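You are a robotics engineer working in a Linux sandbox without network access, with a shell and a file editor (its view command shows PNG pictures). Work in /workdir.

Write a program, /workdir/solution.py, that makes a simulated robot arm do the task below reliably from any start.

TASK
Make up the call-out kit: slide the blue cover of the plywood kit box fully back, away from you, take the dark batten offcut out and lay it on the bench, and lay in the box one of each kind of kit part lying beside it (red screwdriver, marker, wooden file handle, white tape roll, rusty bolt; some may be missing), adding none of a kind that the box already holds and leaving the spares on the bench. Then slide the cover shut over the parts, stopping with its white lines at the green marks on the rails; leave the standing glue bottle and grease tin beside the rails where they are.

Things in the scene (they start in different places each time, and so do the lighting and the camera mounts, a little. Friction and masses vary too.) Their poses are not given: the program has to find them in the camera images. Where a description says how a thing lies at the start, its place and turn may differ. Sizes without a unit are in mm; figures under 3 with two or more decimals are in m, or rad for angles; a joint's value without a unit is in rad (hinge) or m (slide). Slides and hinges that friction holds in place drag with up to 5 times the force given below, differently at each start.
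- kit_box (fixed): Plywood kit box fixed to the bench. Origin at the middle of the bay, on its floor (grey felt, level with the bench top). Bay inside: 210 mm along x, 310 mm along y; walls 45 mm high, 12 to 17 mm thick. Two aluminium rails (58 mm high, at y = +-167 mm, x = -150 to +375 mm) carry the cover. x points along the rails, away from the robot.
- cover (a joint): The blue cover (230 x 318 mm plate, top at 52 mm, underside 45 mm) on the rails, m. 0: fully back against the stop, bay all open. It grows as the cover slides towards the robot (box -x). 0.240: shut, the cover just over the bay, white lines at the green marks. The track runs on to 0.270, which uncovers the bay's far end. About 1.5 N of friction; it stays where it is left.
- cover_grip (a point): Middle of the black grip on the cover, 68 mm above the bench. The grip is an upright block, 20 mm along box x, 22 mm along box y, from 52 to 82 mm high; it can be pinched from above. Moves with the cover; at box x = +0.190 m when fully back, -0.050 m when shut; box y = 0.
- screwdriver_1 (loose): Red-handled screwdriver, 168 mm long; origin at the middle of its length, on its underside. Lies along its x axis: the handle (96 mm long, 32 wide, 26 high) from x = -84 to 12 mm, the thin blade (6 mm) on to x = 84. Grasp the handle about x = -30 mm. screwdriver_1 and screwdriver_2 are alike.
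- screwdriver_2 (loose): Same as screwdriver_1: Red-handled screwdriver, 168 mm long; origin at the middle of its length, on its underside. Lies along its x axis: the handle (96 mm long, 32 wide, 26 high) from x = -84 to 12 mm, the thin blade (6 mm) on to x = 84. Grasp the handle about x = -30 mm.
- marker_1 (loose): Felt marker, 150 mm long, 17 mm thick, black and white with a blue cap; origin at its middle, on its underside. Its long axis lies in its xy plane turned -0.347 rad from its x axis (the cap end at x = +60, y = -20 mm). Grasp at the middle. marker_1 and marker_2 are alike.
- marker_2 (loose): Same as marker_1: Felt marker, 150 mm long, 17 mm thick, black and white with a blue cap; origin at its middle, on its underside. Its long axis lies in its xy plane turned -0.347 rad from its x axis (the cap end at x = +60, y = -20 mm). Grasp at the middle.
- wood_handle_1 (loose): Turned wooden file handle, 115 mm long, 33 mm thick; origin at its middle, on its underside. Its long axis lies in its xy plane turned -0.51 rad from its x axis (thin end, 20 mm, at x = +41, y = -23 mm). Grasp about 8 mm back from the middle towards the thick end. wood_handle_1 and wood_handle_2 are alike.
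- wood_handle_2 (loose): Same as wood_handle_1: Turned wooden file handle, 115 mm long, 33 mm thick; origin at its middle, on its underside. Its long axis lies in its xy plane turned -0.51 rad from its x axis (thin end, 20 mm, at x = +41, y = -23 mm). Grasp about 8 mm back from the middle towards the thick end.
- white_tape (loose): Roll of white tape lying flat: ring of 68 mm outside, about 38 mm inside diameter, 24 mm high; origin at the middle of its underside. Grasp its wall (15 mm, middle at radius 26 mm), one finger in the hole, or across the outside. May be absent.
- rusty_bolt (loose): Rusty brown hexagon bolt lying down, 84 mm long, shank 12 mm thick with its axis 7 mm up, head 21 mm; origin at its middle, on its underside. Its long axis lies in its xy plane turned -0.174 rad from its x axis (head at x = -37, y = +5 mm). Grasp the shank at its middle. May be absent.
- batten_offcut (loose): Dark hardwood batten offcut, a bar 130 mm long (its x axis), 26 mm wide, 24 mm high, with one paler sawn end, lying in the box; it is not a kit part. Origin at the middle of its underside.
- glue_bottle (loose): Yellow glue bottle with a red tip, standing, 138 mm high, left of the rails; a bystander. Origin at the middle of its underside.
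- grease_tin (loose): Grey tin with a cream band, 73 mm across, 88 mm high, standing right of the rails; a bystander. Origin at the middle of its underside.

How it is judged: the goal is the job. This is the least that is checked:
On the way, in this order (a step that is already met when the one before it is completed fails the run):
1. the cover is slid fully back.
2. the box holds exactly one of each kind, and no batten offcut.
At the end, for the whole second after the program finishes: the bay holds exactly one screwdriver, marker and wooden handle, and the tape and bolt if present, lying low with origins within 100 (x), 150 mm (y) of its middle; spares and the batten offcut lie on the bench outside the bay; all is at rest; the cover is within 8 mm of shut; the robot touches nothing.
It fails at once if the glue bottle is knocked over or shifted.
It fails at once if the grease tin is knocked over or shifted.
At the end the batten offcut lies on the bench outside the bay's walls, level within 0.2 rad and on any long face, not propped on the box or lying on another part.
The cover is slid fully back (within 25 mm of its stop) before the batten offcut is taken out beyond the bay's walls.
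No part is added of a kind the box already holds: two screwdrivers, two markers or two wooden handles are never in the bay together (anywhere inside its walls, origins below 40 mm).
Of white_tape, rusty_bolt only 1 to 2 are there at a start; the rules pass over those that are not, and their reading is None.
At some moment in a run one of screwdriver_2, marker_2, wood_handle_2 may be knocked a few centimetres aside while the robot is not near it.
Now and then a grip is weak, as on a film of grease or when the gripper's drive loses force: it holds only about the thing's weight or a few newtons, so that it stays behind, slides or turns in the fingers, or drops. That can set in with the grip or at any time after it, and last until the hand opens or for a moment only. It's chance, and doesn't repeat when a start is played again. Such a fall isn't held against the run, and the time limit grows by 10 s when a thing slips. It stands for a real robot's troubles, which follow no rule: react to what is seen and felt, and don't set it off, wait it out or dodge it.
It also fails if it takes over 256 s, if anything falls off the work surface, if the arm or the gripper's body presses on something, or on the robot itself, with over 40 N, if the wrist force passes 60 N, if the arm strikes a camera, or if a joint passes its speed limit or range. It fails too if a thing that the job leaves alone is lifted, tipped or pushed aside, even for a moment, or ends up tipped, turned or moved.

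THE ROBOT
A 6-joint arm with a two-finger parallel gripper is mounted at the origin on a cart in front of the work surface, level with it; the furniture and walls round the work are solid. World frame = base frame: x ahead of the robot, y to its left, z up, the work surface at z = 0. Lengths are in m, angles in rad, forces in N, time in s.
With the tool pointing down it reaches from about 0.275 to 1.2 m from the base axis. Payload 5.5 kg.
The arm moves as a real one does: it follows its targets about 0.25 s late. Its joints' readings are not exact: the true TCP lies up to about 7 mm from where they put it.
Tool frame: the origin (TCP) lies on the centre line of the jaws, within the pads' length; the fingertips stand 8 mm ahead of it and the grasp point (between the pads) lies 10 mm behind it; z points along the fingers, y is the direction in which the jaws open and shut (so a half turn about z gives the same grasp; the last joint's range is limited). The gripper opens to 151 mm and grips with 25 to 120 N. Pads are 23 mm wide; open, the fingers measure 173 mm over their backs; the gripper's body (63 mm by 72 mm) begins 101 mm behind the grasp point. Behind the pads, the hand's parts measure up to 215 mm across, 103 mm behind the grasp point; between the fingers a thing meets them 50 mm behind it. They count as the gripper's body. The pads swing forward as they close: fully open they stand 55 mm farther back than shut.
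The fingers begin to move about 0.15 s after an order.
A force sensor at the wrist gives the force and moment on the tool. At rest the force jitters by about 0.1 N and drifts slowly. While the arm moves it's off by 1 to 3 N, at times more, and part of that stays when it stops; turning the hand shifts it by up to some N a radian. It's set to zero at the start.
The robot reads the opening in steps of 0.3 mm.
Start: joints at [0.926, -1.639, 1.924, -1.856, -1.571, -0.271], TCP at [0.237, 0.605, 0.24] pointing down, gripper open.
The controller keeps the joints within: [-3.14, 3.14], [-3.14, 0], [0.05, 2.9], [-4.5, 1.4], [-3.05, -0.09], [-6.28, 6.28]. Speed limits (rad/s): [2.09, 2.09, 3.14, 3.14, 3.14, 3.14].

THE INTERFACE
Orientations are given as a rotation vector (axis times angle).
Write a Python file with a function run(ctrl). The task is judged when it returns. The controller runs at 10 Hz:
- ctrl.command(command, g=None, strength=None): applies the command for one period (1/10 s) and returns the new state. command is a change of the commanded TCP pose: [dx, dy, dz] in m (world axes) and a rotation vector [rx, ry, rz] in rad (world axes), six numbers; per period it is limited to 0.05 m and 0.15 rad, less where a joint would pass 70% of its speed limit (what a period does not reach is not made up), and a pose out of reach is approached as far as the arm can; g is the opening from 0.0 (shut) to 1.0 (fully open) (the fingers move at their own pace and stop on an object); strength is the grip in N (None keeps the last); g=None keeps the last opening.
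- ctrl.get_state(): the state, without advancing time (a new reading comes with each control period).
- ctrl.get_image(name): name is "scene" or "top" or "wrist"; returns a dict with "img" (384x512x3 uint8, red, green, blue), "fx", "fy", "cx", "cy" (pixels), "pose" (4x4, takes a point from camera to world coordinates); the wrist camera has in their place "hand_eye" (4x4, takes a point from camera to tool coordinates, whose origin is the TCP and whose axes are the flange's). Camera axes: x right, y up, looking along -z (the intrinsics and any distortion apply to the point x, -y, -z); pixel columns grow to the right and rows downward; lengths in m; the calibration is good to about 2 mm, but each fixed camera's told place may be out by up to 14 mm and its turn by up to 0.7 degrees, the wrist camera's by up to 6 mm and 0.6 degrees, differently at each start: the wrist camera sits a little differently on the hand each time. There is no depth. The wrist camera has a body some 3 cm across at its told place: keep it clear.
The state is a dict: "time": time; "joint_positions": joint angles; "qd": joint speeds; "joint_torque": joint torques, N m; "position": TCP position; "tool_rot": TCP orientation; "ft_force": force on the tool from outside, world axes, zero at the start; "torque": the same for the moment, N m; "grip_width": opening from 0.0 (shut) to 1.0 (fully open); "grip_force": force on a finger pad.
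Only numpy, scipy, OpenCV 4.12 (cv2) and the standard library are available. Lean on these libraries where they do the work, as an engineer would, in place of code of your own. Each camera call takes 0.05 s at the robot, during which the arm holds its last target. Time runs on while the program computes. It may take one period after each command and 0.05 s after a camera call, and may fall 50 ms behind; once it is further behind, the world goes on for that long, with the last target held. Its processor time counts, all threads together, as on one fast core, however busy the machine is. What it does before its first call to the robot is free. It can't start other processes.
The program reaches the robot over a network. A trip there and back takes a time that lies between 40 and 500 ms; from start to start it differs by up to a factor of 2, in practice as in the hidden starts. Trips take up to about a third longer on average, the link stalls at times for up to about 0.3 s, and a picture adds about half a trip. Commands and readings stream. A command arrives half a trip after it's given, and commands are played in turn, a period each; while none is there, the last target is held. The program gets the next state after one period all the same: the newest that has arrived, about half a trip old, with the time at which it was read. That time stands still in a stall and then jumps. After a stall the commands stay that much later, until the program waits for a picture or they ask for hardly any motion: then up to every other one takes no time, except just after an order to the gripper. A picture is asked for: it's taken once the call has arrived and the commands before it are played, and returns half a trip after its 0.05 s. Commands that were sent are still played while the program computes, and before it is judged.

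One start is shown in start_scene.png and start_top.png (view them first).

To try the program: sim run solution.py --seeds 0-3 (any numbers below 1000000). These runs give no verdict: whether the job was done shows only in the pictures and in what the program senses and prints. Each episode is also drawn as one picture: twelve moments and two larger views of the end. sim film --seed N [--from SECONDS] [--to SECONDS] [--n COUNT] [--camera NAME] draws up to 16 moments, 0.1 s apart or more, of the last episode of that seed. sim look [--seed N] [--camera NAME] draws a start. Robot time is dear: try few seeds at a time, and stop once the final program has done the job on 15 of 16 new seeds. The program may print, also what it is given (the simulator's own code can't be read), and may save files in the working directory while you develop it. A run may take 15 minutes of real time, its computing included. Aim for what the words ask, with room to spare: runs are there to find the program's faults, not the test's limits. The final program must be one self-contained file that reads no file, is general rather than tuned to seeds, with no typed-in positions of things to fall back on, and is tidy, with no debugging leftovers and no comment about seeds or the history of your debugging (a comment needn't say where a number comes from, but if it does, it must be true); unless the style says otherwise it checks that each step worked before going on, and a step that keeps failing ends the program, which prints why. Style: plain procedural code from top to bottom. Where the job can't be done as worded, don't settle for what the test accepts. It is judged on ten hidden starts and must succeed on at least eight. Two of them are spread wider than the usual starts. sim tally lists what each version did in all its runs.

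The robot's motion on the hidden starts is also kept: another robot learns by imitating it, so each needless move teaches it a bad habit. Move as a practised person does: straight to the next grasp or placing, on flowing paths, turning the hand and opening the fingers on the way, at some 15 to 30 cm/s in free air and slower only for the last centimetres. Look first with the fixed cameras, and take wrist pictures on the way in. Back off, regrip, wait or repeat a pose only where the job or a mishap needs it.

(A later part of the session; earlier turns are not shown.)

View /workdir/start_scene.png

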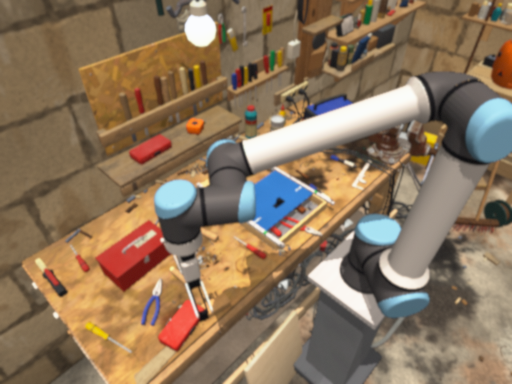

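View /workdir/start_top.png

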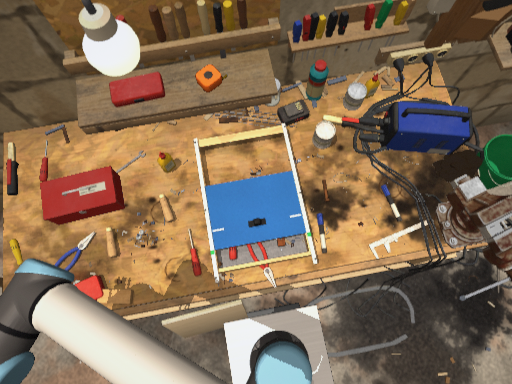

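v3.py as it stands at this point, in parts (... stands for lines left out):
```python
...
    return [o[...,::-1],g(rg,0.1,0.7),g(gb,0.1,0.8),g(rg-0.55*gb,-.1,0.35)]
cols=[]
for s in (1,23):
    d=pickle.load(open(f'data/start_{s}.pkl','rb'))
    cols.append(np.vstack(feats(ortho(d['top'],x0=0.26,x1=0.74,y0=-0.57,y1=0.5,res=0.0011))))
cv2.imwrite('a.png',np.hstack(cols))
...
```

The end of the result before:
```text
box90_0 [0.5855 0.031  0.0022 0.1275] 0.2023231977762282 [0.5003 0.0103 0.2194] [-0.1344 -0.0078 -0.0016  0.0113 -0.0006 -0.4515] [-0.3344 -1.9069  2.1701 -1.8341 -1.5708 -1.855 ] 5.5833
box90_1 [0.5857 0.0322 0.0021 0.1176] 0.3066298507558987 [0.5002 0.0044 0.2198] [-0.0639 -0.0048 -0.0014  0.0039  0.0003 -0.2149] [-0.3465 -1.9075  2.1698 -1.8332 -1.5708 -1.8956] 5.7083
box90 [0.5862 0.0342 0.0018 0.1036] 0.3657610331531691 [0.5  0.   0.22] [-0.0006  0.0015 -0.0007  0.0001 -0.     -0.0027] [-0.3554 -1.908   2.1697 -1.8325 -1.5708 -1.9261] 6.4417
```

```bash
cd /workdir; cat > solution.py <<'E'
"""Make up the call-out kit: open the box, take the batten out, add the missing parts, shut it.

The top camera gives the layout; the wrist camera, calibrated on the fingertips and on the
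cover, gives every grasp.  The arm is stiff, so heights and clearances come from vision and the
force sensor is only a guard.  Poses are (x, y, z, yaw) with the bench top at z = 0.
"""
import cv2
import numpy as np
from scipy.optimize import least_squares
from scipy.spatial.transform import Rotation

# ---------------------------------------------------------------- the hand and its motion
MAX_OPENING = 0.151
FINGER_LINK = 0.080          # the pads swing on links of this length
TIP_REACH = 0.0105           # the shut fingertips touch things this far below the TCP
SAG = 0.005                  # droop of the arm per metre of reach
GRIP_FORCE = 30.0
FORCE_GUARD = 22.0
PERIOD = 0.1
SPEED, ACCELERATION = 0.28, 0.7
TURN_RADIUS = 0.25           # a radian of hand turn counts as this much path
MIN_REACH = 0.30
CARRY_Z, LOOK_Z, BAY_LOOK_Z = 0.135, 0.19, 0.26
LOOK_BACK = 0.045            # the clear half of the wrist picture lies this far ahead of the TCP
TRIES = 4

# ---------------------------------------------------------------- the box, in its own frame
BAY = np.array([0.105, 0.155])
WALL_TOP, COVER_TOP, RAIL_TOP = 0.045, 0.052, 0.058
RAIL_Y = 0.167
COVER_HALF = np.array([0.115, 0.159])
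COVER_TRAVEL = 0.240         # box x of the cover's middle when fully back; 0 when shut
GRIP_X = -0.050              # grip and white lines on the cover, green marks on the rails
PUSH_OFFSET = 0.0215         # TCP to the grip's middle while the shut fingers push it
STOP_GAP = 0.003             # the cover is brought this near to its rigid stop

# ---------------------------------------------------------------- the loose things
# bands: (from, to, half width at from, half width at to, colour, weight), mm along the axis
# anchor: (colour, its places along the axis, its radius); outline: the outline's share of a match
# sure: least match that counts; grasp: place along the axis; tip: fingertip height at the grasp
KINDS = {
    "screwdriver": dict(
        bands=[(-83, -50, 13, 13, "red", 0.35), (-50, 12, 13, 9.5, "red", 0.45),
               (14, 84, 3, 3, "white", 0.2)],
        anchor=("red", (-0.06, -0.04, -0.02), 0.010), outline=0.2, sure=0.55, count=2,
        seen_z=0.013, height=0.026, width=0.032, grasp=-0.032, tip=0.004),
    "marker": dict(
        bands=[(30, 71, 10, 10, "blue", 0.45), (-5, 30, 8.5, 8.5, "black", 0.2),
               (-57, -5, 9, 9, "white", 0.27), (-71, -57, 8.5, 8.5, "black", 0.08)],
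        anchor=("blue", (0.042, 0.058), 0.008), outline=0.2, sure=0.42, count=2,
        seen_z=0.009, height=0.020, width=0.018, grasp=0.0, tip=0.003),
    "tape": dict(
        bands=[],
        anchor=("white", (0.0275,), 0.006), outline=0.3, sure=0.62, count=1,
        seen_z=0.023, height=0.024, width=0.068, grasp=0.0, tip=0.005),
    "batten": dict(
        bands=[(-65, 65, 13, 13, "rust", 1.0)],
        anchor=("rust", (-0.05, -0.025, 0.0), 0.010), outline=0.2, sure=0.5, count=1,
        seen_z=0.018, height=0.024, width=0.026, grasp=0.0, tip=0.005),
    "handle": dict(
        bands=[(41, 54, 10, 10, "brass", 0.6), (18, 41, 13, 12.5, "wood", 0.1),
               (-30, 18, 16, 13, "wood", 0.2), (-52, -30, 16, 16, "wood", 0.1)],
        anchor=("brass", (0.0475,), 0.006), outline=0.55, sure=0.55, count=2,
        seen_z=0.0165, height=0.033, width=0.033, grasp=-0.008, tip=0.006),
    "bolt": dict(
        bands=[(-33, 42, 6, 6, "rust", 0.85), (-42, -33, 10, 10, "rust", 0.15)],
        anchor=("rust", (-0.035, -0.018, 0.0, 0.018, 0.035), 0.006), outline=0.2, sure=0.42,
        count=1, seen_z=0.007, height=0.020, width=0.012, grasp=0.0, tip=0.0025),
}
KIT = ("screwdriver", "marker", "handle", "tape", "bolt")
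LAYERS = ("red", "rust", "blue", "white", "black", "brass", "wood", "edge_cos", "edge_sin")


# ================================================================ geometry
def rigid(shift, rotvec=(0, 0, 0)):
    frame = np.eye(4)
    frame[:3, :3] = Rotation.from_rotvec(rotvec).as_matrix()
    frame[:3, 3] = shift
    return frame


def frame_of(pose):
    return rigid(pose[:3], (0, 0, pose[3]))


def transform(frame, points):
    return np.asarray(points) @ frame[:3, :3].T + frame[:3, 3]


def compose(pose, local):
    """World pose(s) of (x, y, z, yaw) given in the frame of a pose."""
    local = np.asarray(local, float)
    return np.concatenate([transform(frame_of(pose), local[..., :3]), local[..., 3:] + pose[3]], -1)


def in_frame(pose, xy):
    """World (x, y) seen from the frame of a pose."""
    return (np.asarray(xy)[..., :2] - pose[:2]) @ frame_of(pose)[:2, :2]


def spread_out(poses, points):
    """World (x, y) of each local point for each pose: poses x points x 2."""
    cos, sin = np.cos(poses[:, 3:]), np.sin(poses[:, 3:])
    x, y = points[:, 0], points[:, 1]
    return np.stack([poses[:, :1] + cos * x - sin * y, poses[:, 1:2] + sin * x + cos * y], -1)


def pose_grid(xs, ys, yaws):
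    return np.stack(np.meshgrid(xs, ys, [0.0], yaws), -1).reshape(-1, 4)


def at_height(pose, z):
    return np.array([pose[0], pose[1], z, pose[3]])


def fold(angle):
    """The same line direction within a quarter turn of x."""
    return (angle + np.pi / 2) % np.pi - np.pi / 2


def ramp(value, zero, one):
    return np.clip((value - zero) / (one - zero), 0, 1)


def project(view, points):
    local = (points - view["pose"][:3, 3]) @ view["pose"][:3, :3]
    depth = np.maximum(-local[..., 2], 1e-3)
    return np.stack([view["cx"] + view["fx"] * local[..., 0] / depth,
                     view["cy"] - view["fy"] * local[..., 1] / depth], -1)


def unproject(view, pixels, z):
    """World (x, y) where the pixels' rays meet the level z."""
    u, v = np.asarray(pixels, float).reshape(-1, 2).T
    rays = np.c_[(u - view["cx"]) / view["fx"], (view["cy"] - v) / view["fy"], -np.ones(len(u))]
    rays = rays @ view["pose"][:3, :3].T
    eye = view["pose"][:3, 3]
    return eye[:2] + rays[:, :2] * (z - eye[2]) / rays[:, 2:]


def sample(image, pixels):
    return cv2.remap(image, pixels.astype(np.float32), None, cv2.INTER_LINEAR,
                     borderMode=cv2.BORDER_REPLICATE)


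def setback(opening):
    """How much higher the fingertips stand at this opening than when shut."""
    return FINGER_LINK - np.sqrt(FINGER_LINK ** 2 - opening ** 2 / 4)


# ================================================================ seeing the fingers and the box
def edge(start, end, outward, count):
    """Points along a level edge, each paired with a point just outside it."""
    points = np.linspace(start, end, count)
    return np.stack([points, points + 1e-3 * np.array(outward)], 1)


def fit_edges(view, image, edges, guess, doubt, reaches, contrast):
    """Pose that lays the edges on falls in the image, and the share of edge points that agree."""
    pose = guess
    for reach in reaches:
        frame = frame_of(pose)
        pixels = project(view, transform(frame, edges))
        ahead = edges[:, 0] + np.cross(edges[:, 1] - edges[:, 0], (0, 0, 1))
        normal = (project(view, transform(frame, ahead)) - pixels[:, 0])[:, ::-1] * (1, -1)
        outward = np.sign(np.sum(normal * (pixels[:, 1] - pixels[:, 0]), 1))
        normal *= (outward / np.linalg.norm(normal, axis=1))[:, None]
        steps = np.arange(-reach, reach + 0.1, 0.25)
        line = pixels[:, :1] + steps[:, None] * normal[:, None]
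        fall = sample(image, line - normal[:, None]) - sample(image, line + normal[:, None])
        near_peak = np.abs(steps - steps[fall.argmax(1), None]) < 2
        weight = np.maximum(fall - 0.6 * fall.max(1, keepdims=True), 0) * near_peak + 1e-9
        found = pixels[:, 0] + normal * (weight @ steps / weight.sum(1))[:, None]
        inside = np.all((found > 2) & (found < np.array(image.shape[::-1]) - 3), 1)
        used = inside & (fall.max(1) > contrast)

        def misfit(trial):
            error = project(view, transform(frame_of(trial), edges[used, 0])) - found[used]
            return np.r_[np.sum(error * normal[used], 1), (trial - guess) / doubt]

        fit = least_squares(misfit, pose, loss="cauchy", f_scale=reach / 8, x_scale=doubt)
        pose = fit.x
    return pose, np.sum(np.abs(fit.fun[:-4]) < 1) / max(inside.sum(), 1)


def calibrate_hand_eye(picture, opening):
    """The wrist camera's place on the hand, from the outline of the wide-open fingertips."""
    tip, edges = -0.0463, []
    for side in (-1, 1):
        face = side * opening / 2
        edges.append(edge((-0.008, face, tip), (0.008, face, tip), (0, -side, 0), 12))
        edges.append(edge((0.0115, face + side * 0.005, tip), (0.0115, face + side * 0.009, tip),
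                          (1, 0, 0), 5))
    darkness = -picture["img"].astype(np.float32).mean(2)
    error, agreed = fit_edges(dict(picture, pose=picture["hand_eye"]), darkness,
                              np.concatenate(edges), np.zeros(4), np.array([0.02, 0.02, 0.02, 0.01]),
                              (20, 8, 3), 10)
    if agreed < 0.7:
        raise RuntimeError("the fingertips cannot be made out in the wrist picture")
    return np.linalg.inv(frame_of(error)) @ picture["hand_eye"]


def guess_cover(view):
    """Rough pose of the cover: the blue patch most like it in size."""
    red, green, blue = cv2.split(np.log(view["img"].astype(np.float32) + 6))
    mask = ((green - red > 0.2) & (blue - green > 0.2)).astype(np.uint8)
    fits = []
    for contour in cv2.findContours(mask, cv2.RETR_EXTERNAL, cv2.CHAIN_APPROX_SIMPLE)[0]:
        centre, size, angle = cv2.minAreaRect(unproject(view, contour, COVER_TOP).astype(np.float32))
        yaw = fold(np.radians(angle + 90 * (size[0] > size[1])))
        fits.append((np.abs(np.sort(size) - 2 * COVER_HALF).sum(), *centre, 0.0, yaw))
    if not fits or min(fits)[0] > 0.1:
        raise RuntimeError("the blue cover is not in the top picture")
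    return np.array(min(fits)[1:])


def measure_box(view, cover, height_doubt, reaches):
    """Pose of the box, and box x of the cover's middle, from the cover's edges and the green marks."""
    x, y = COVER_HALF
    edges = []
    for side in (-1, 1):
        edges.append(edge((-0.1, side * y, COVER_TOP), (0.1, side * y, COVER_TOP), (0, side, 0), 35))
        edges.append(edge((side * x, -0.14, COVER_TOP), (side * x, 0.14, COVER_TOP), (side, 0, 0), 20))
    red, green, blue = cv2.split(view["img"].astype(np.float32))
    cover, agreed = fit_edges(view, blue - red, np.concatenate(edges), cover,
                              np.array([0.05, 0.05, height_doubt, 0.1]), reaches, 25)
    xs = np.arange(GRIP_X - COVER_TRAVEL - 0.03, GRIP_X + 0.05, 0.001)
    rails = [[(along, side * RAIL_Y, RAIL_TOP) for along in xs] for side in (-1, 1)]
    greenness = sample(green - np.maximum(red, blue), project(view, transform(frame_of(cover), rails)))
    greenness = greenness[greenness.max(1) > 20]
    if agreed < 0.5 or not len(greenness):
        raise RuntimeError("the cover's edges or the green marks cannot be made out")
    weight = np.maximum(greenness - 0.4 * greenness.max(1, keepdims=True), 0)
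    slide = GRIP_X - np.mean(weight @ xs / weight.sum(1))
    return compose(cover, (-slide, 0, 0, 0)), slide


def cover_seen_at(view, box):
    """Box x of the cover's middle if its near edge is in the picture, else None."""
    xs = np.arange(-0.14, COVER_TRAVEL - COVER_HALF[0] + 0.01, 0.001)
    lines = [[(x, y, COVER_TOP) for x in xs] for y in np.linspace(-0.14, 0.14, 15)]
    pixels = project(view, transform(frame_of(box), lines))
    red, green, blue = cv2.split(view["img"].astype(np.float32))
    covered = (sample(blue - red, pixels) > 30).mean(0) > 0.6
    return xs[covered.argmax()] + COVER_HALF[0] if covered.any() else None


# ================================================================ seeing the loose things
def make_template(kind):
    """Points at which a kind's colours should and should not be seen, and its outline."""
    patches, rim = [], []
    bands = KINDS[kind]["bands"]
    if kind == "tape":
        angles = np.arange(20) * np.pi / 10
        for radii, weight in (((24.5, 31), 1.0), ((8, 17), -0.6), ((38,), -0.4)):
            patches.append(([(r * np.cos(a), r * np.sin(a)) for r in radii for a in angles],
                            "white", weight))
        rim = [(r * np.cos(a), r * np.sin(a), a) for r in (21, 34) for a in angles]
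    for start, end, half0, half1, colour, weight in bands:
        count = max(2, round((end - start) / 8))
        stations = np.linspace((start, half0), (end, half1), 2 * count + 1)[1::2]
        patches.append(([(s, h * k) for s, h in stations for k in (-0.7, 0, 0.7)], colour, weight))
        rim += [(s, h * k, np.pi / 2) for s, h in stations for k in (-1, 1)]
        if colour != "wood":
            flanks = [(s, (h + gap) * k) for s, h in stations for k in (-1, 1) for gap in (3, 7)]
            patches.append((flanks, colour, -0.9 * weight))
        for s, h, way in ((start, half0, -1), (end, half1, 1)):
            next_colours = [band[4] for band in bands if band[0] < s + 4 * way < band[1]]
            if colour != "wood" and colour not in next_colours:
                beyond = [(s + way * gap, h * k) for gap in (3, 7) for k in (-0.5, 0.5)]
                patches.append((beyond, colour, -min(0.12, 0.3 * weight)))
            if not next_colours:
                rim += [(s, h * k, 0) for k in (-0.4, 0.4)]
    rows = np.array([(x, y, LAYERS.index(colour), weight / len(points))
                     for points, colour, weight in patches for x, y in points])
    rim = np.array(rim)
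    edge_layers = np.repeat([LAYERS.index("edge_cos"), LAYERS.index("edge_sin")], len(rim))
    return dict(points=np.r_[rows[:, :2], rim[:, :2], rim[:, :2]] / 1000,
                layer=np.r_[rows[:, 2], edge_layers], weight=rows[:, 3], normal=rim[:, 2])


TEMPLATES = {kind: make_template(kind) for kind in KINDS}


def with_layers(view, shrink=1):
    """The view with a map per colour, judged against the bench's own, and of edge directions."""
    image = cv2.resize(view["img"].astype(np.float32), None, fx=1 / shrink, fy=1 / shrink,
                       interpolation=cv2.INTER_AREA)
    red, light, blue = cv2.split(np.log(image + 6))
    redness, yellowness = red - light, light - blue
    bench = (cv2.inRange(cv2.merge([redness, yellowness, image[..., 0]]),
                         (0.15, 0.3, 90), (0.48, 0.75, 250)) > 0)
    if bench.sum() < 50:
        raise RuntimeError("the bench top is not in the picture")
    redder, yellower, lighter = (x - np.median(x[bench]) for x in (redness, yellowness, light))
    grey = ramp(redder + yellower, -0.18, -0.42) * ramp(yellowness, -0.35, -0.2)
    shades = cv2.merge([light, 2 * redness, 2 * yellowness])
    du, dv = cv2.Scharr(shades, -1, 1, 0, scale=1 / 32), cv2.Scharr(shades, -1, 0, 1, scale=1 / 32)
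    uu, vv, uv = (cv2.transform(x, np.ones((1, 3))) for x in (du * du, dv * dv, du * dv))
    strength = uu + vv + 0.05 ** 2
    layers = dict(
        red=ramp(redness, 0.62, 0.9),
        rust=ramp(redder, 0.03, 0.13) * ramp(redness, 0.95, 0.8) * ramp(yellowness, 0.15, 0.3),
        blue=ramp(yellowness, -0.05, -0.3) * ramp(redness, -0.45, -0.25),
        white=grey * ramp(lighter, -0.5, 0.35),
        black=grey * ramp(lighter, -0.1, -0.6),
        brass=ramp(redder, -0.04, -0.18) * ramp(yellowness, 0.12, 0.28) * ramp(lighter, -0.3, 0.3),
        wood=(ramp(redness, -0.02, 0.08) * ramp(redder, 0.14, 0.06) * ramp(yellowness, 0.22, 0.35)
              * ramp(yellower, 0.1, 0.0) * ramp(lighter, -1.0, -0.1)),
        edge_cos=(uu - vv) / strength,
        edge_sin=2 * uv / strength)
    return dict(pose=view["pose"], fx=view["fx"] / shrink, fy=view["fy"] / shrink,
                cx=(view["cx"] + 0.5) / shrink - 0.5, cy=(view["cy"] + 0.5) / shrink - 0.5,
                rows=view.get("rows", len(view["img"]) - 1) / shrink,
                layers=np.stack([layers[name] for name in LAYERS]),
                redder=redder, yellower=yellower)


def in_sight(view, pixels):
    return np.all((pixels > 0) & (pixels < (view["layers"].shape[2] - 1, view["rows"])), -1)


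def match(view, kind, poses):
    """How well the kind fits the picture at each pose, from about 0 to 1."""
    template, spec = TEMPLATES[kind], KINDS[kind]
    xy = spread_out(poses, np.r_[template["points"], [(0, 0), (0.01, 0)]])
    z = np.broadcast_to(poses[:, 2, None, None] + spec["seen_z"], xy[..., :1].shape)
    pixels = project(view, np.concatenate([xy, z], -1))
    du, dv = (pixels[:, -1] - pixels[:, -2]).T
    pixels = pixels[:, :-2]
    seen = in_sight(view, pixels)
    _, height, width = view["layers"].shape
    pixels[..., 1] += template["layer"] * height
    values = sample(view["layers"].reshape(-1, width), pixels) * seen
    count = len(template["weight"])
    edge_cos, edge_sin = np.split(values[:, count:], 2, axis=1)
    normal = 2 * (np.arctan2(dv, du)[:, None] - template["normal"])
    outline = np.mean(edge_cos * np.cos(normal) + edge_sin * np.sin(normal), 1)
    return (1 - spec["outline"]) * values[:, :count] @ template["weight"] + spec["outline"] * outline


def candidates(view, kind, allowed, level):
    """Poses and matches: the kind is swung about each blob of its anchor colour, then refined."""
    colour, places, radius = KINDS[kind]["anchor"]
    layer = view["layers"][LAYERS.index(colour)]
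    sigma = 0.7 * radius * view["fx"] / view["pose"][2, 3]
    blobs = cv2.GaussianBlur(layer, None, sigma) - cv2.GaussianBlur(layer, None, 3 * sigma)
    v, u = np.nonzero((blobs >= cv2.dilate(blobs, np.ones((5, 5)))) & (blobs > 0.04))
    xy = unproject(view, np.c_[u, v], level + KINDS[kind]["seen_z"])
    keep = np.flatnonzero(allowed(xy) & (v < view["rows"]))
    keep = keep[np.argsort(-blobs[v, u][keep])[:24]]
    if not len(keep):
        return []
    angles = np.arange(40) * np.pi / 20
    spokes = np.concatenate([np.c_[-s * np.cos(angles), -s * np.sin(angles), 0 * angles, angles]
                             for s in places])
    trials = np.c_[xy[keep], np.full((len(keep), 2), (level, 0))][:, None] + spokes
    nudges = pose_grid(*[(-1, 0, 1)] * 3) * (0.0015, 0.0006, 0, 0.015)
    for size in (6, 4, 3, 2, 1.5, 1, 0.5, 0):
        scores = match(view, kind, trials.reshape(-1, 4)).reshape(len(trials), -1)
        order = np.argsort(-scores.max(1))[:8]
        best = trials[order, scores.argmax(1)[order]]
        trials = best[:, None] + size * nudges
        trials[..., :2] = spread_out(best, size * nudges)
    return [dict(kind=kind, pose=pose, match=score) for pose, score in zip(best, scores.max(1)[order])]


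def find_things(view, kinds, allowed, level=0.0):
    """Things of these kinds where allowed(xy) holds; of two claims on one spot the surer stands."""
    claims = [thing for kind in kinds for thing in candidates(view, kind, allowed, level)
              if thing["match"] > KINDS[kind]["sure"] and allowed(thing["pose"][None, :2])[0]]
    things = []
    for thing in sorted(claims, key=lambda claim: -claim["match"]):
        room = sum(other["kind"] == thing["kind"] for other in things) < KINDS[thing["kind"]]["count"]
        if room and not any(overlap(thing, other) for other in things):
            things.append(thing)
    return things


def find_clutter(view, box):
    """Discs (x, y, radius, height) over the glue bottle, the tin and the bench's bulky things."""
    white = view["layers"][LAYERS.index("white")]
    pixels_per_m = view["fx"] / view["pose"][2, 3]
    discs = []
    for mask, least, level, radius, height in (
            (view["yellower"] > 0.45, 0.015, 0.055, 0.035, 0.138),
            (white > 0.5, 0.045, 0.088, 0.040, 0.088)):
        size = round(least * pixels_per_m)
        solid = cv2.morphologyEx(mask.astype(np.uint8), cv2.MORPH_OPEN,
                                 cv2.getStructuringElement(cv2.MORPH_ELLIPSE, (size, size)))
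        centres = cv2.connectedComponentsWithStats(solid)[3][1:]
        discs += [(*xy, radius, height) for xy in unproject(view, centres, level)]
    size = round(0.05 * pixels_per_m)
    foreign = ((np.abs(view["redder"]) > 0.2) | (view["yellower"] < -0.3)).astype(np.uint8)
    bulky = cv2.morphologyEx(foreign, cv2.MORPH_OPEN, np.ones((size, size)))
    for mask, radius, height in ((bulky, 0.008, 0.06), (cv2.medianBlur(foreign, 5), 0.004, 0.0)):
        xy = unproject(view, 3 * np.argwhere(mask[::3, ::3])[:, ::-1], 0.0)
        discs += [(*point, radius, height) for point in xy[np.abs(in_frame(box, xy)[:, 1]) > 0.2]]
    discs = np.array(discs).reshape(-1, 4)
    return discs[np.all(np.abs(in_frame(box, discs)) < (0.4, 0.7), 1)]


# ================================================================ room to work
def make_body(kind):
    """Discs (x, y, radius) that cover a kind, seen from above."""
    if kind == "tape":
        return np.array([(0, 0, 0.034)])
    discs = []
    for start, end, half0, half1, _, _ in KINDS[kind]["bands"]:
        inset = min(half0, half1, (end - start) / 2) * 0.7
        count = 2 + int((end - start) / 14)
        discs += [(s, 0, h + 1) for s, h in np.linspace((start + inset, half0), (end - inset, half1), count)]
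    return np.array(discs) / 1000


BODIES = {kind: make_body(kind) for kind in KINDS}


def discs_of(thing):
    """World discs (x, y, radius, height) of a loose thing."""
    body = BODIES[thing["kind"]]
    top = thing["pose"][2] + KINDS[thing["kind"]]["height"]
    return np.c_[spread_out(thing["pose"][None], body)[0], body[:, 2], np.full(len(body), top)]


def overlap(one, other):
    """Whether a good part of one thing's axis lies within the other thing."""
    a, b = discs_of(one), discs_of(other)
    within = np.linalg.norm(a[:, None, :2] - b[:, :2], axis=2) < np.maximum(a[:, 2:3], b[:, 2])
    return max(within.any(0).mean(), within.any(1).mean()) > 0.35


def box_discs(box):
    discs = []
    for side in (-1, 1):
        discs += [(x, side * RAIL_Y, 0.007, RAIL_TOP) for x in np.arange(-0.145, 0.375, 0.005)]
        discs += [(x, side * 0.162, 0.007, WALL_TOP) for x in np.arange(-0.11, 0.111, 0.005)]
        discs += [(side * 0.112, y, 0.007, WALL_TOP) for y in np.arange(-0.16, 0.161, 0.005)]
    discs = np.array(discs)
    return np.c_[spread_out(box[None], discs)[0], discs[:, 2:]]


def obstacles(world, things):
    return np.concatenate([world["walls"], world["standing"], *map(discs_of, things)])


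def body_shape(kind):
    """Discs (x, y, radius, underside) of a lying thing."""
    return np.c_[BODIES[kind], np.zeros(len(BODIES[kind]))]


def hand_shape(kind, opening):
    """Discs (x, y, radius, underside) of the fingers, knuckles and palm round a thing."""
    x, half, tip = KINDS[kind]["grasp"], opening / 2, KINDS[kind]["tip"]
    discs = [(x, 0, 0.048, 0.115)]
    for along in (-1, 1):
        for side in (-1, 1):
            discs += [(x + along * 0.007, side * (half + 0.0055), 0.0055, tip),
                      (x + along * 0.005, side * (half + 0.015), 0.011, 0.036),
                      (x + along * 0.010, side * (half + 0.020), 0.014, 0.062)]
    return np.array(discs)


def clearance(poses, shape, discs):
    """Least gap between the shape at each pose and those discs that reach up to it."""
    cell = 0.002
    points = spread_out(poses, shape)
    corner = points.min((0, 1)) - 0.09
    columns, rows = ((points.max((0, 1)) + 0.09 - corner) / cell).astype(int)
    undersides = shape[:, 3] + poses[0, 2]
    free, gaps = np.ones((rows, columns), np.uint8), np.full(len(poses), 0.07)
    drawn = np.any(np.abs((discs[:, :2] - corner) / cell - (columns / 2, rows / 2))
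                   > (columns / 2 + 20, rows / 2 + 20), 1)
    for underside in np.unique(undersides)[::-1]:
        new = ~drawn & (discs[:, 3] >= underside)
        for x, y, radius in np.round((discs[new, :3] - (*corner, 0)) * 16 / cell).astype(int).tolist():
            cv2.circle(free, (x, y), radius, 0, -1, shift=4)
        drawn |= new
        if not free.all():
            level = undersides == underside
            distance = sample(cv2.distanceTransform(free, cv2.DIST_L2, 5), (points[:, level] - corner) / cell)
            gaps = np.minimum(gaps, np.min(distance * cell - shape[level, 2], 1))
    return gaps


def plan_grasp(world, thing):
    """Hand pose, opening and clearance of the roomiest way to take the thing."""
    kind, spec = thing["kind"], KINDS[thing["kind"]]
    poses = thing["pose"][None]
    if kind == "tape":
        yaws = world["box"][3] + np.linspace(-np.pi / 2, np.pi / 2, 25)
        poses = np.c_[np.tile(thing["pose"][:3], (len(yaws), 1)), yaws]
    discs = obstacles(world, [other for other in world["things"] if other is not thing])
    for slack in (0.011, 0.008, 0.006, 0.004):
        opening = spec["width"] + 2 * slack
        gaps = clearance(poses, hand_shape(kind, opening), discs)
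        best = np.argmax(np.minimum(gaps, 0.015) - 0.003 * np.abs(poses[:, 3] - world["box"][3]))
        if gaps[best] > slack / 2:
            break
    return poses[best], opening, gaps[best]


def hand_pose(kind, pose):
    """Where the hand is when it holds a thing lying at this pose."""
    spec = KINDS[kind]
    hand = compose(pose, (spec["grasp"], 0, spec["tip"] + TIP_REACH - setback(spec["width"]), 0))
    return np.r_[hand[:3], fold(hand[3])]


def plan_bay(world, kinds):
    """A place in the bay for the first of these kinds that leaves room for the rest in turn."""
    box, layouts = world["box"], []
    present = [thing for thing in world["things"] if in_bay(box, thing)]
    for enough, way in ((0.014, 1), (0.014, -1), (0.010, 1), (0.010, -1), (0.006, 1), (0.006, -1)):
        laid, least = [], enough
        for kind in kinds:
            yaws = (0, np.pi / 2) if kind in ("tape", "bolt") else (0,)
            local = pose_grid(np.arange(-0.08, 0.081, 0.005), np.arange(-0.125, 0.126, 0.005), yaws)
            shape = np.r_[body_shape(kind), hand_shape(kind, KINDS[kind]["width"] + 0.010)]
            poses = compose(box, local)
            gaps = clearance(poses, shape, obstacles(world, present + laid))
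            best = np.argmax(200 * np.minimum(gaps, enough) - local @ (0.3 * way, 1, 0, 0.1))
            laid.append(dict(kind=kind, pose=poses[best]))
            least = min(least, gaps[best])
        layouts.append((least, laid[0]["pose"], clearance(laid[0]["pose"][None], body_shape(kinds[0]),
                                                          obstacles(world, present))[0]))
        if least > enough - 0.001:
            break
    _, pose, gap = max(layouts, key=lambda layout: layout[0])
    if gap < 0:
        raise RuntimeError(f"there is no room in the bay for the {kinds[0]}")
    return pose


def plan_batten_spot(world, batten, next_things):
    """A free patch of bench beside the box, on the way to a part that is wanted next."""
    ys = np.arange(0.22, 0.47, 0.01)
    poses = compose(world["box"], pose_grid(np.arange(-0.12, 0.2, 0.01), np.r_[-ys, ys], [0.0]))
    poses = poses[poses[:, 0] > MIN_REACH + 0.06]
    others = [thing for thing in world["things"] if thing is not batten]
    shape = np.r_[body_shape("batten"), hand_shape("batten", KINDS["batten"]["width"] + 0.02)]
    gaps = clearance(poses, shape, obstacles(world, others))
    tidy = clearance(poses, body_shape("batten"), world["litter"])
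    path = np.linalg.norm(poses[:, :2] - batten["pose"][:2], axis=1)
    if next_things:
        path += np.min([np.linalg.norm(poses[:, :2] - thing["pose"][:2], axis=1) for thing in next_things], 0)
    best = np.argmax(20 * np.minimum(gaps, 0.045) + 10 * np.minimum(tidy, 0.01) - path)
    if gaps[best] < 0.005:
        raise RuntimeError("there is no free bench for the batten")
    return poses[best]


def carry_height(world, start, end):
    """High enough to pass the rails, and whatever stands near the way."""
    line = np.linspace(start[:2], end[:2], 20)
    standing = world["standing"]
    gaps = np.linalg.norm(standing[:, None, :2] - line, axis=2).min(1) - standing[:, 2]
    return max([CARRY_Z, *(standing[gaps < 0.11, 3] + 0.055)])


# ================================================================ moving
def start_arm(ctrl):
    state = ctrl.get_state()
    arm = dict(ctrl=ctrl, state=state, bench=0.0, hand_eye=None)
    arm["pose"] = measured_pose(arm)
    arm["sent"] = arm["pose"] + (0, 0, bench_level(arm, arm["pose"]), 0)
    return arm


def bench_level(arm, xy):
    """Height at which the arm's own readings put the bench top."""
    return arm["bench"] + SAG * np.hypot(xy[0], xy[1])


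def measured_pose(arm):
    position = arm["state"]["position"]
    x_axis = Rotation.from_rotvec(arm["state"]["tool_rot"]).apply((1, 0, 0))
    return np.r_[position - (0, 0, bench_level(arm, position)), np.arctan2(x_axis[1], x_axis[0])]


def grip_width(arm):
    return arm["state"]["grip_width"] * MAX_OPENING


def step(arm, pose, opening=None):
    target = pose + (0, 0, bench_level(arm, pose), 0)
    dx, dy, dz, turn = target - arm["sent"]
    order = None if opening is None else opening / MAX_OPENING
    arm["state"] = arm["ctrl"].command([dx, dy, dz, 0, 0, turn], order, None if order is None else GRIP_FORCE)
    arm["pose"], arm["sent"] = pose, target


def hold(arm, periods, opening=None):
    for period in range(periods):
        step(arm, arm["pose"], opening if period == 0 else None)


def trajectory(corners, speed):
    """A pose per period along the corners, rounded off, easing in to the last."""
    scale = np.array([1, 1, 1, TURN_RADIUS])
    corners = np.array(corners) * scale
    corners = corners[np.r_[True, np.linalg.norm(np.diff(corners, axis=0), axis=1) > 1e-4]]
    if len(corners) < 2:
        return []
    points = [corners[0]]
    t = np.linspace(0, 1, 24)[:, None]
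    for before, corner, after in zip(corners, corners[1:], corners[2:]):
        legs = np.array([before - corner, after - corner])
        lengths = np.linalg.norm(legs, axis=1)
        cuts = np.minimum(0.45 * lengths, np.where(np.abs(legs[:, 2]) > 0.9 * lengths, 0.05, 0.1))
        enter, leave = corner + legs * (cuts / lengths)[:, None]
        points.extend((1 - t) ** 2 * enter + 2 * t * (1 - t) * corner + t ** 2 * leave)
    points = np.array([*points, corners[-1]])
    along = np.r_[0, np.cumsum(np.linalg.norm(np.diff(points, axis=0), axis=1))]
    s, ds = np.linspace(0, along[-1], 8 + int(along[-1] / 0.002), retstep=True)
    path = np.stack([np.interp(s, along, column) for column in points.T], 1)
    bend = np.linalg.norm(np.gradient(np.gradient(path, ds, axis=0), ds, axis=0), axis=1)
    limit = np.minimum(np.sqrt(1.5 * ACCELERATION / (bend + 1e-6)), 0.035 + 5 * (s[-1] - s))
    limit = np.minimum(limit, speed)
    limit[[0, -1]] = 0
    speeds = np.sqrt(np.min(limit ** 2 + 2 * ACCELERATION * np.abs(s[:, None] - s), 1))
    times = np.r_[0, np.cumsum(2 * ds / (speeds[1:] + speeds[:-1]))]
    ticks = np.linspace(0, times[-1], int(np.ceil(times[-1] / PERIOD)) + 1)[1:]
    return np.stack([np.interp(ticks, times, column) for column in path.T], 1) / scale


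def glide(arm, corners, opening=None, held=None, speed=SPEED):
    """Follow the corners, setting the opening once the hand is up or at once if it is up already.

    Returns "done", or stops early with "lost" (the held width is gone) or "blocked".
    """
    rest_force = arm["state"]["ft_force"]
    trail = [arm["pose"]]
    for pose in trajectory([arm["pose"], *corners], speed):
        pose[:2] *= max(1, MIN_REACH / np.hypot(*pose[:2]))
        due = opening is not None and pose[2] > 0.1
        step(arm, pose, opening if due else None)
        opening = None if due else opening
        trail.append(pose)
        if np.linalg.norm(arm["state"]["ft_force"] - rest_force) > FORCE_GUARD:
            touched = measured_pose(arm)
            nearest = np.argmin(np.linalg.norm(np.array(trail)[:, :3] - touched[:3], axis=1))
            for earlier in trail[max(nearest - 2, 0):-1][::-1]:
                step(arm, earlier)
            hold(arm, 5)
            return "blocked"
        if held is not None and grip_width(arm) < 0.5 * held:
            return "lost"
    return "done"


def travel(arm, target, opening=None):
    """Rise clear of the bench if need be and go to a pose in free air."""
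    corners = [target]
    if arm["pose"][2] < 0.1:
        corners.insert(0, at_height(arm["pose"], min(target[2], 0.16)))
    if glide(arm, corners, opening) != "done":
        raise RuntimeError("the hand met something in what should be free air")


def wrist_view(arm):
    """A wrist picture with its camera pose, allowing for the arm still closing on its target."""
    picture = arm["ctrl"].get_image("wrist")
    arm["state"] = arm["ctrl"].get_state()
    now = measured_pose(arm)
    tool = frame_of(now + 0.5 * (now - arm["pose"])) @ rigid((0, 0, 0), (np.pi, 0, 0))
    fingertip = np.array([0.0115, 0, 0.008 - setback(grip_width(arm))])
    rows = project(dict(picture, pose=arm["hand_eye"]), fingertip)[1] - 2
    return dict(picture, pose=tool @ arm["hand_eye"], rows=rows)


def look_pose(pose, z):
    """Hand pose that has this spot in the clear half of the wrist picture."""
    return compose(np.array([pose[0], pose[1], z, fold(pose[3])]), (-LOOK_BACK, 0, 0, 0))


def close_fingers(arm):
    """Close on whatever is there and return its width."""
    hold(arm, 4, 0.0)
    for _ in range(25):
        if arm["state"]["grip_force"] > 0.5 * GRIP_FORCE or grip_width(arm) < 0.002:
            break
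        hold(arm, 1)
    return grip_width(arm)


# ================================================================ the steps of the job
def in_bay(box, thing):
    return bool(np.all(np.abs(in_frame(box, thing["pose"])) < BAY))


def survey_bench(view, box):
    """From the top picture: what stands on the bench, and the kit parts lying beside the box."""
    view = with_layers(view)
    clutter = find_clutter(view, box)
    standing = clutter[clutter[:, 3] > 0]
    bulky = standing[standing[:, 2] < 0.01]

    def beside_box(xy):
        x, y = in_frame(box, xy).T
        apart = np.linalg.norm(xy[:, None] - bulky[:, :2], axis=2).min(1, initial=1) > 0.025
        return (np.abs(y) > RAIL_Y + 0.012) & (np.abs(y) < 0.62) & (np.abs(x) < 0.28) & apart

    return dict(box=box, walls=box_discs(box), standing=standing, litter=clutter[clutter[:, 3] == 0],
                things=find_things(view, KIT, beside_box))


def look_at_cover(arm, world, top):
    """Measure the box from just above the grip; this ties the bench and the top camera to the arm."""
    rough = world["box"]
    travel(arm, compose(rough, (world["slide"] + GRIP_X - 0.055, 0, LOOK_Z, 0)), 0.0)
    hold(arm, 2)
    box, world["slide"] = measure_box(wrist_view(arm), compose(rough, (world["slide"], 0, 0, 0)), 0.02, (36, 10, 3))
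    arm["bench"] += box[2]
    arm["pose"] = arm["pose"] - (0, 0, box[2], 0)
    box[2] = 0
    for thing in world["things"]:
        thing["pose"] = compose(box, (*in_frame(rough, thing["pose"]), 0, thing["pose"][3] - rough[3]))
    for name in ("walls", "standing", "litter"):
        world[name][:, :2] = spread_out(box[None], in_frame(rough, world[name]))[0]
    top["pose"] = frame_of(box) @ np.linalg.inv(frame_of(rough)) @ top["pose"]
    world["box"] = box


def push_cover(arm, world, goal):
    """Push the cover along by its grip with the shut fingers, which puts no side load on the rails."""
    way = np.sign(goal - world["slide"])
    z = COVER_TOP + 0.010 + TIP_REACH
    start, end = world["slide"] + GRIP_X - way * PUSH_OFFSET, goal + GRIP_X - way * PUSH_OFFSET
    behind = start - way * 0.016
    corners = compose(world["box"], [(behind, 0, 0.15, 0), (behind, 0, z, 0),
                                     (start - way * 0.001, 0, z, 0), (end, 0, z, 0)])
    if arm["pose"][2] < 0.1:
        corners = [at_height(arm["pose"], 0.15), *corners]
    if glide(arm, corners, 0.0, speed=0.24) == "done":
        world["slide"] = goal
        hold(arm, 3)


def look_in_bay(arm, world):
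    """Refresh what is known of the bay; returns the wrist picture."""
    box = world["box"]
    travel(arm, compose(box, (-0.025, -0.02, BAY_LOOK_Z, 0)), KINDS["batten"]["width"] + 0.022)
    view = wrist_view(arm)
    seen = find_things(with_layers(view, 2), KINDS, lambda xy: np.all(np.abs(in_frame(box, xy)) < BAY, 1))
    world["things"] = [thing for thing in world["things"] if not in_bay(box, thing)] + seen
    for thing in seen:
        thing["seen_from"] = arm["pose"]
    return view


def open_cover(arm, world):
    for _ in range(TRIES):
        push_cover(arm, world, COVER_TRAVEL - STOP_GAP)
        slide = cover_seen_at(look_in_bay(arm, world), world["box"])
        if slide is None or slide > COVER_TRAVEL - 0.010:
            return
        world["slide"] = slide
    raise RuntimeError("the cover does not slide back")


def shut_cover(arm, world):
    for _ in range(TRIES):
        push_cover(arm, world, 0.0)
        travel(arm, compose(world["box"], (world["slide"] + GRIP_X + 0.01, 0, LOOK_Z, 0)))
        cover = compose(world["box"], (world["slide"], 0, 0, 0))
        _, world["slide"] = measure_box(wrist_view(arm), cover, 0.02, (36, 10, 3))
        if abs(world["slide"]) < 0.004:
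            return
    raise RuntimeError("the cover does not stop at the green marks")


def look_at_thing(arm, world, thing):
    """Find the thing again from just above it, along with its neighbours."""
    pose, opening, _ = plan_grasp(world, thing)
    travel(arm, look_pose(pose, LOOK_Z), opening)
    view = with_layers(wrist_view(arm), 2)
    seen = find_things(view, [thing["kind"]], lambda xy: np.linalg.norm(xy - pose[:2], axis=1) < 0.12)
    if not seen:
        return False
    nearest = min(seen, key=lambda other: np.linalg.norm(other["pose"][:2] - pose[:2]))
    thing.update(nearest, seen_from=arm["pose"])
    return True


def move_thing(arm, world, thing, goal):
    """Take the thing and lay it at the goal; returns whether it got there."""
    kind, spec = thing["kind"], KINDS[thing["kind"]]
    pose, opening, gap = plan_grasp(world, thing)
    grasp = hand_pose(kind, pose)
    if glide(arm, [at_height(grasp, 0.11), grasp], opening) != "done":
        return False
    hold(arm, 1)
    held = close_fingers(arm)
    if abs(held - spec["width"]) > 0.009:
        hold(arm, 3, opening)
        return False
    if np.cos(pose[3] - grasp[3]) < 0 and kind != "tape":
        middle = BODIES[kind][:, 0].min() + BODIES[kind][:, 0].max()
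        goal = compose(goal, (middle, 0, 0, np.pi))
    release = hand_pose(kind, goal) + (0, 0, 0.0015, 0)
    height = carry_height(world, grasp, release)
    outcome = glide(arm, [at_height(grasp, height), at_height(release, height), release], held=held)
    if outcome == "lost":
        thing["pose"] = np.r_[measured_pose(arm)[:2], 0, measured_pose(arm)[3]]
        return False
    hold(arm, 2)
    hold(arm, 3, held + 0.010)
    thing["pose"] = goal
    return outcome == "done"


def wanted_parts(arm, world):
    """For each kind the bay lacks, the handiest one on the bench; long ones first, then nearest."""
    box, wanted = world["box"], []
    for kind in KIT:
        alike = [thing for thing in world["things"] if thing["kind"] == kind]
        if alike and not any(in_bay(box, thing) for thing in alike):
            wanted.append(min(alike, key=lambda thing: np.linalg.norm(thing["pose"][:2] - box[:2])
                              - 30 * min(plan_grasp(world, thing)[2], 0.015)))
    return wanted


def fill_box(arm, world):
    box = world["box"]
    for _ in range(12):
        wanted = wanted_parts(arm, world)
        battens = [thing for thing in world["things"] if thing["kind"] == "batten" and in_bay(box, thing)]
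        if not battens and not wanted:
            look_in_bay(arm, world)
            return
        thing = (battens + wanted)[0]
        if thing.get("seen_from") is not arm["pose"] and not look_at_thing(arm, world, thing):
            raise RuntimeError(f"the {thing['kind']} is not found")
        if battens:
            goal = plan_batten_spot(world, thing, wanted[:1])
        else:
            goal = plan_bay(world, [part["kind"] for part in wanted])
        if not move_thing(arm, world, thing, goal):
            print("mishap")


def run(ctrl):
    try:
        arm = start_arm(ctrl)
        top = ctrl.get_image("top")
        arm["hand_eye"] = calibrate_hand_eye(ctrl.get_image("wrist"), grip_width(arm))
        box, slide = measure_box(top, guess_cover(top), 0.0005, (3, 2))
        world = dict(survey_bench(top, at_height(box, 0.0)), slide=slide)
        look_at_cover(arm, world, top)
        open_cover(arm, world)
        fill_box(arm, world)
        shut_cover(arm, world)
        print("The kit is made up and the cover is shut.")
    except RuntimeError as error:
        print("Stopped:", error)
E
cat > t5.py <<'E'
import pickle,time,sys,numpy as np,cv2
import solution as S
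np.set_printoptions(precision=3,suppress=True,linewidth=200)
ims=[]
for s in range(24):
    d=pickle.load(open(f'data/start_{s}.pkl','rb')); top=d['top']; t0=time.process_time()
    box,slide=S.measure_box(top,S.guess_cover(top),0.0005,(3,2)); w=S.survey_bench(top,S.at_height(box,0)); t1=time.process_time()
    txt=' '.join('%s %.2f(%d)'%(t['kind'][:3],t['match'],1000*S.plan_grasp(w,t)[2]) for t in sorted(w['things'],key=lambda t:t['kind']))
    n={k:sum(t['kind']==k for t in w['things']) for k in S.KIT}
    ink=[k for k in S.KIT[:3] if n[k]==1][:1]
    w['things']+=[dict(kind=k,pose=S.compose(w['box'],(0,.08,0,0))) for k in ink]
    bat=dict(kind='batten',pose=S.compose(w['box'],(0,-.06,0,0)))
    want=S.wanted_parts(None,w); t2=time.process_time(); bat['pose']=S.plan_batten_spot(w,bat,want[:1]); t3=time.process_time(); w['things'].append(bat); tm=0
    for i,t in enumerate(want):
        t4=time.process_time(); w['things'].append(dict(kind=t['kind'],pose=S.plan_bay(w,[p['kind'] for p in want[i:]]))); tm=max(tm,time.process_time()-t4)
    print(s,'%.3f'%slide,txt,'| %.2f %.2f %.2f'%(t1-t0,t3-t2,tm))
    X,Y=np.meshgrid(np.arange(.9,.25,-.002),np.arange(.65,-.65,-.002),indexing='ij')
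    o=cv2.remap(top['img'],S.project(top,np.stack([X,Y,0*X+.01],-1)).astype('f4'),None,1)[...,::-1].copy()
    for x,y,r,h in S.obstacles(w,w['things']): cv2.circle(o,(int((.65-y)/.002),int((.9-x)/.002)),int(r/.002),(0,255,0) if h<.04 else (255,0,255),1)
    cv2.putText(o,str(s),(5,25),0,0.8,(255,255,255),2); ims.append(o)
cv2.imwrite('a.png',np.vstack([np.hstack(ims[i:i+3]) for i in range(0,18,3)]))
E
OMP_NUM_THREADS=1 OPENBLAS_NUM_THREADS=1 python3 t5.py
```

View /workdir/a.png

```text
0 0.037 bol 0.77(69) han 0.86(47) han 0.74(70) mar 0.87(70) mar 0.84(22) scr 0.89(55) | 1.29 0.04 0.06
1 0.088 bol 0.76(70) han 0.77(36) han 0.77(47) mar 0.85(51) mar 0.83(38) scr 0.88(39) tap 0.84(33) | 0.80 0.04 0.51
2 0.060 bol 0.72(51) han 0.74(36) han 0.71(19) mar 0.89(24) scr 0.89(40) scr 0.84(70) | 0.84 0.04 0.07
Traceback (most recent call last):
  File "/workdir/t5.py", line 15, in <module>
    t4=time.process_time(); w['things'].append(dict(kind=t['kind'],pose=S.plan_bay(w,[p['kind'] for p in want[i:]]))); tm=max(tm,time.process_time()-t4)
                                                                        ~~~~~~~~~~^^^^^^^^^^^^^^^^^^^^^^^^^^^^^^^^^
  File "/workdir/solution.py", line 531, in plan_bay
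    raise RuntimeError(f"there is no room in the bay for the {kinds[0]}")
RuntimeError: there is no room in the bay for the screwdriver
```

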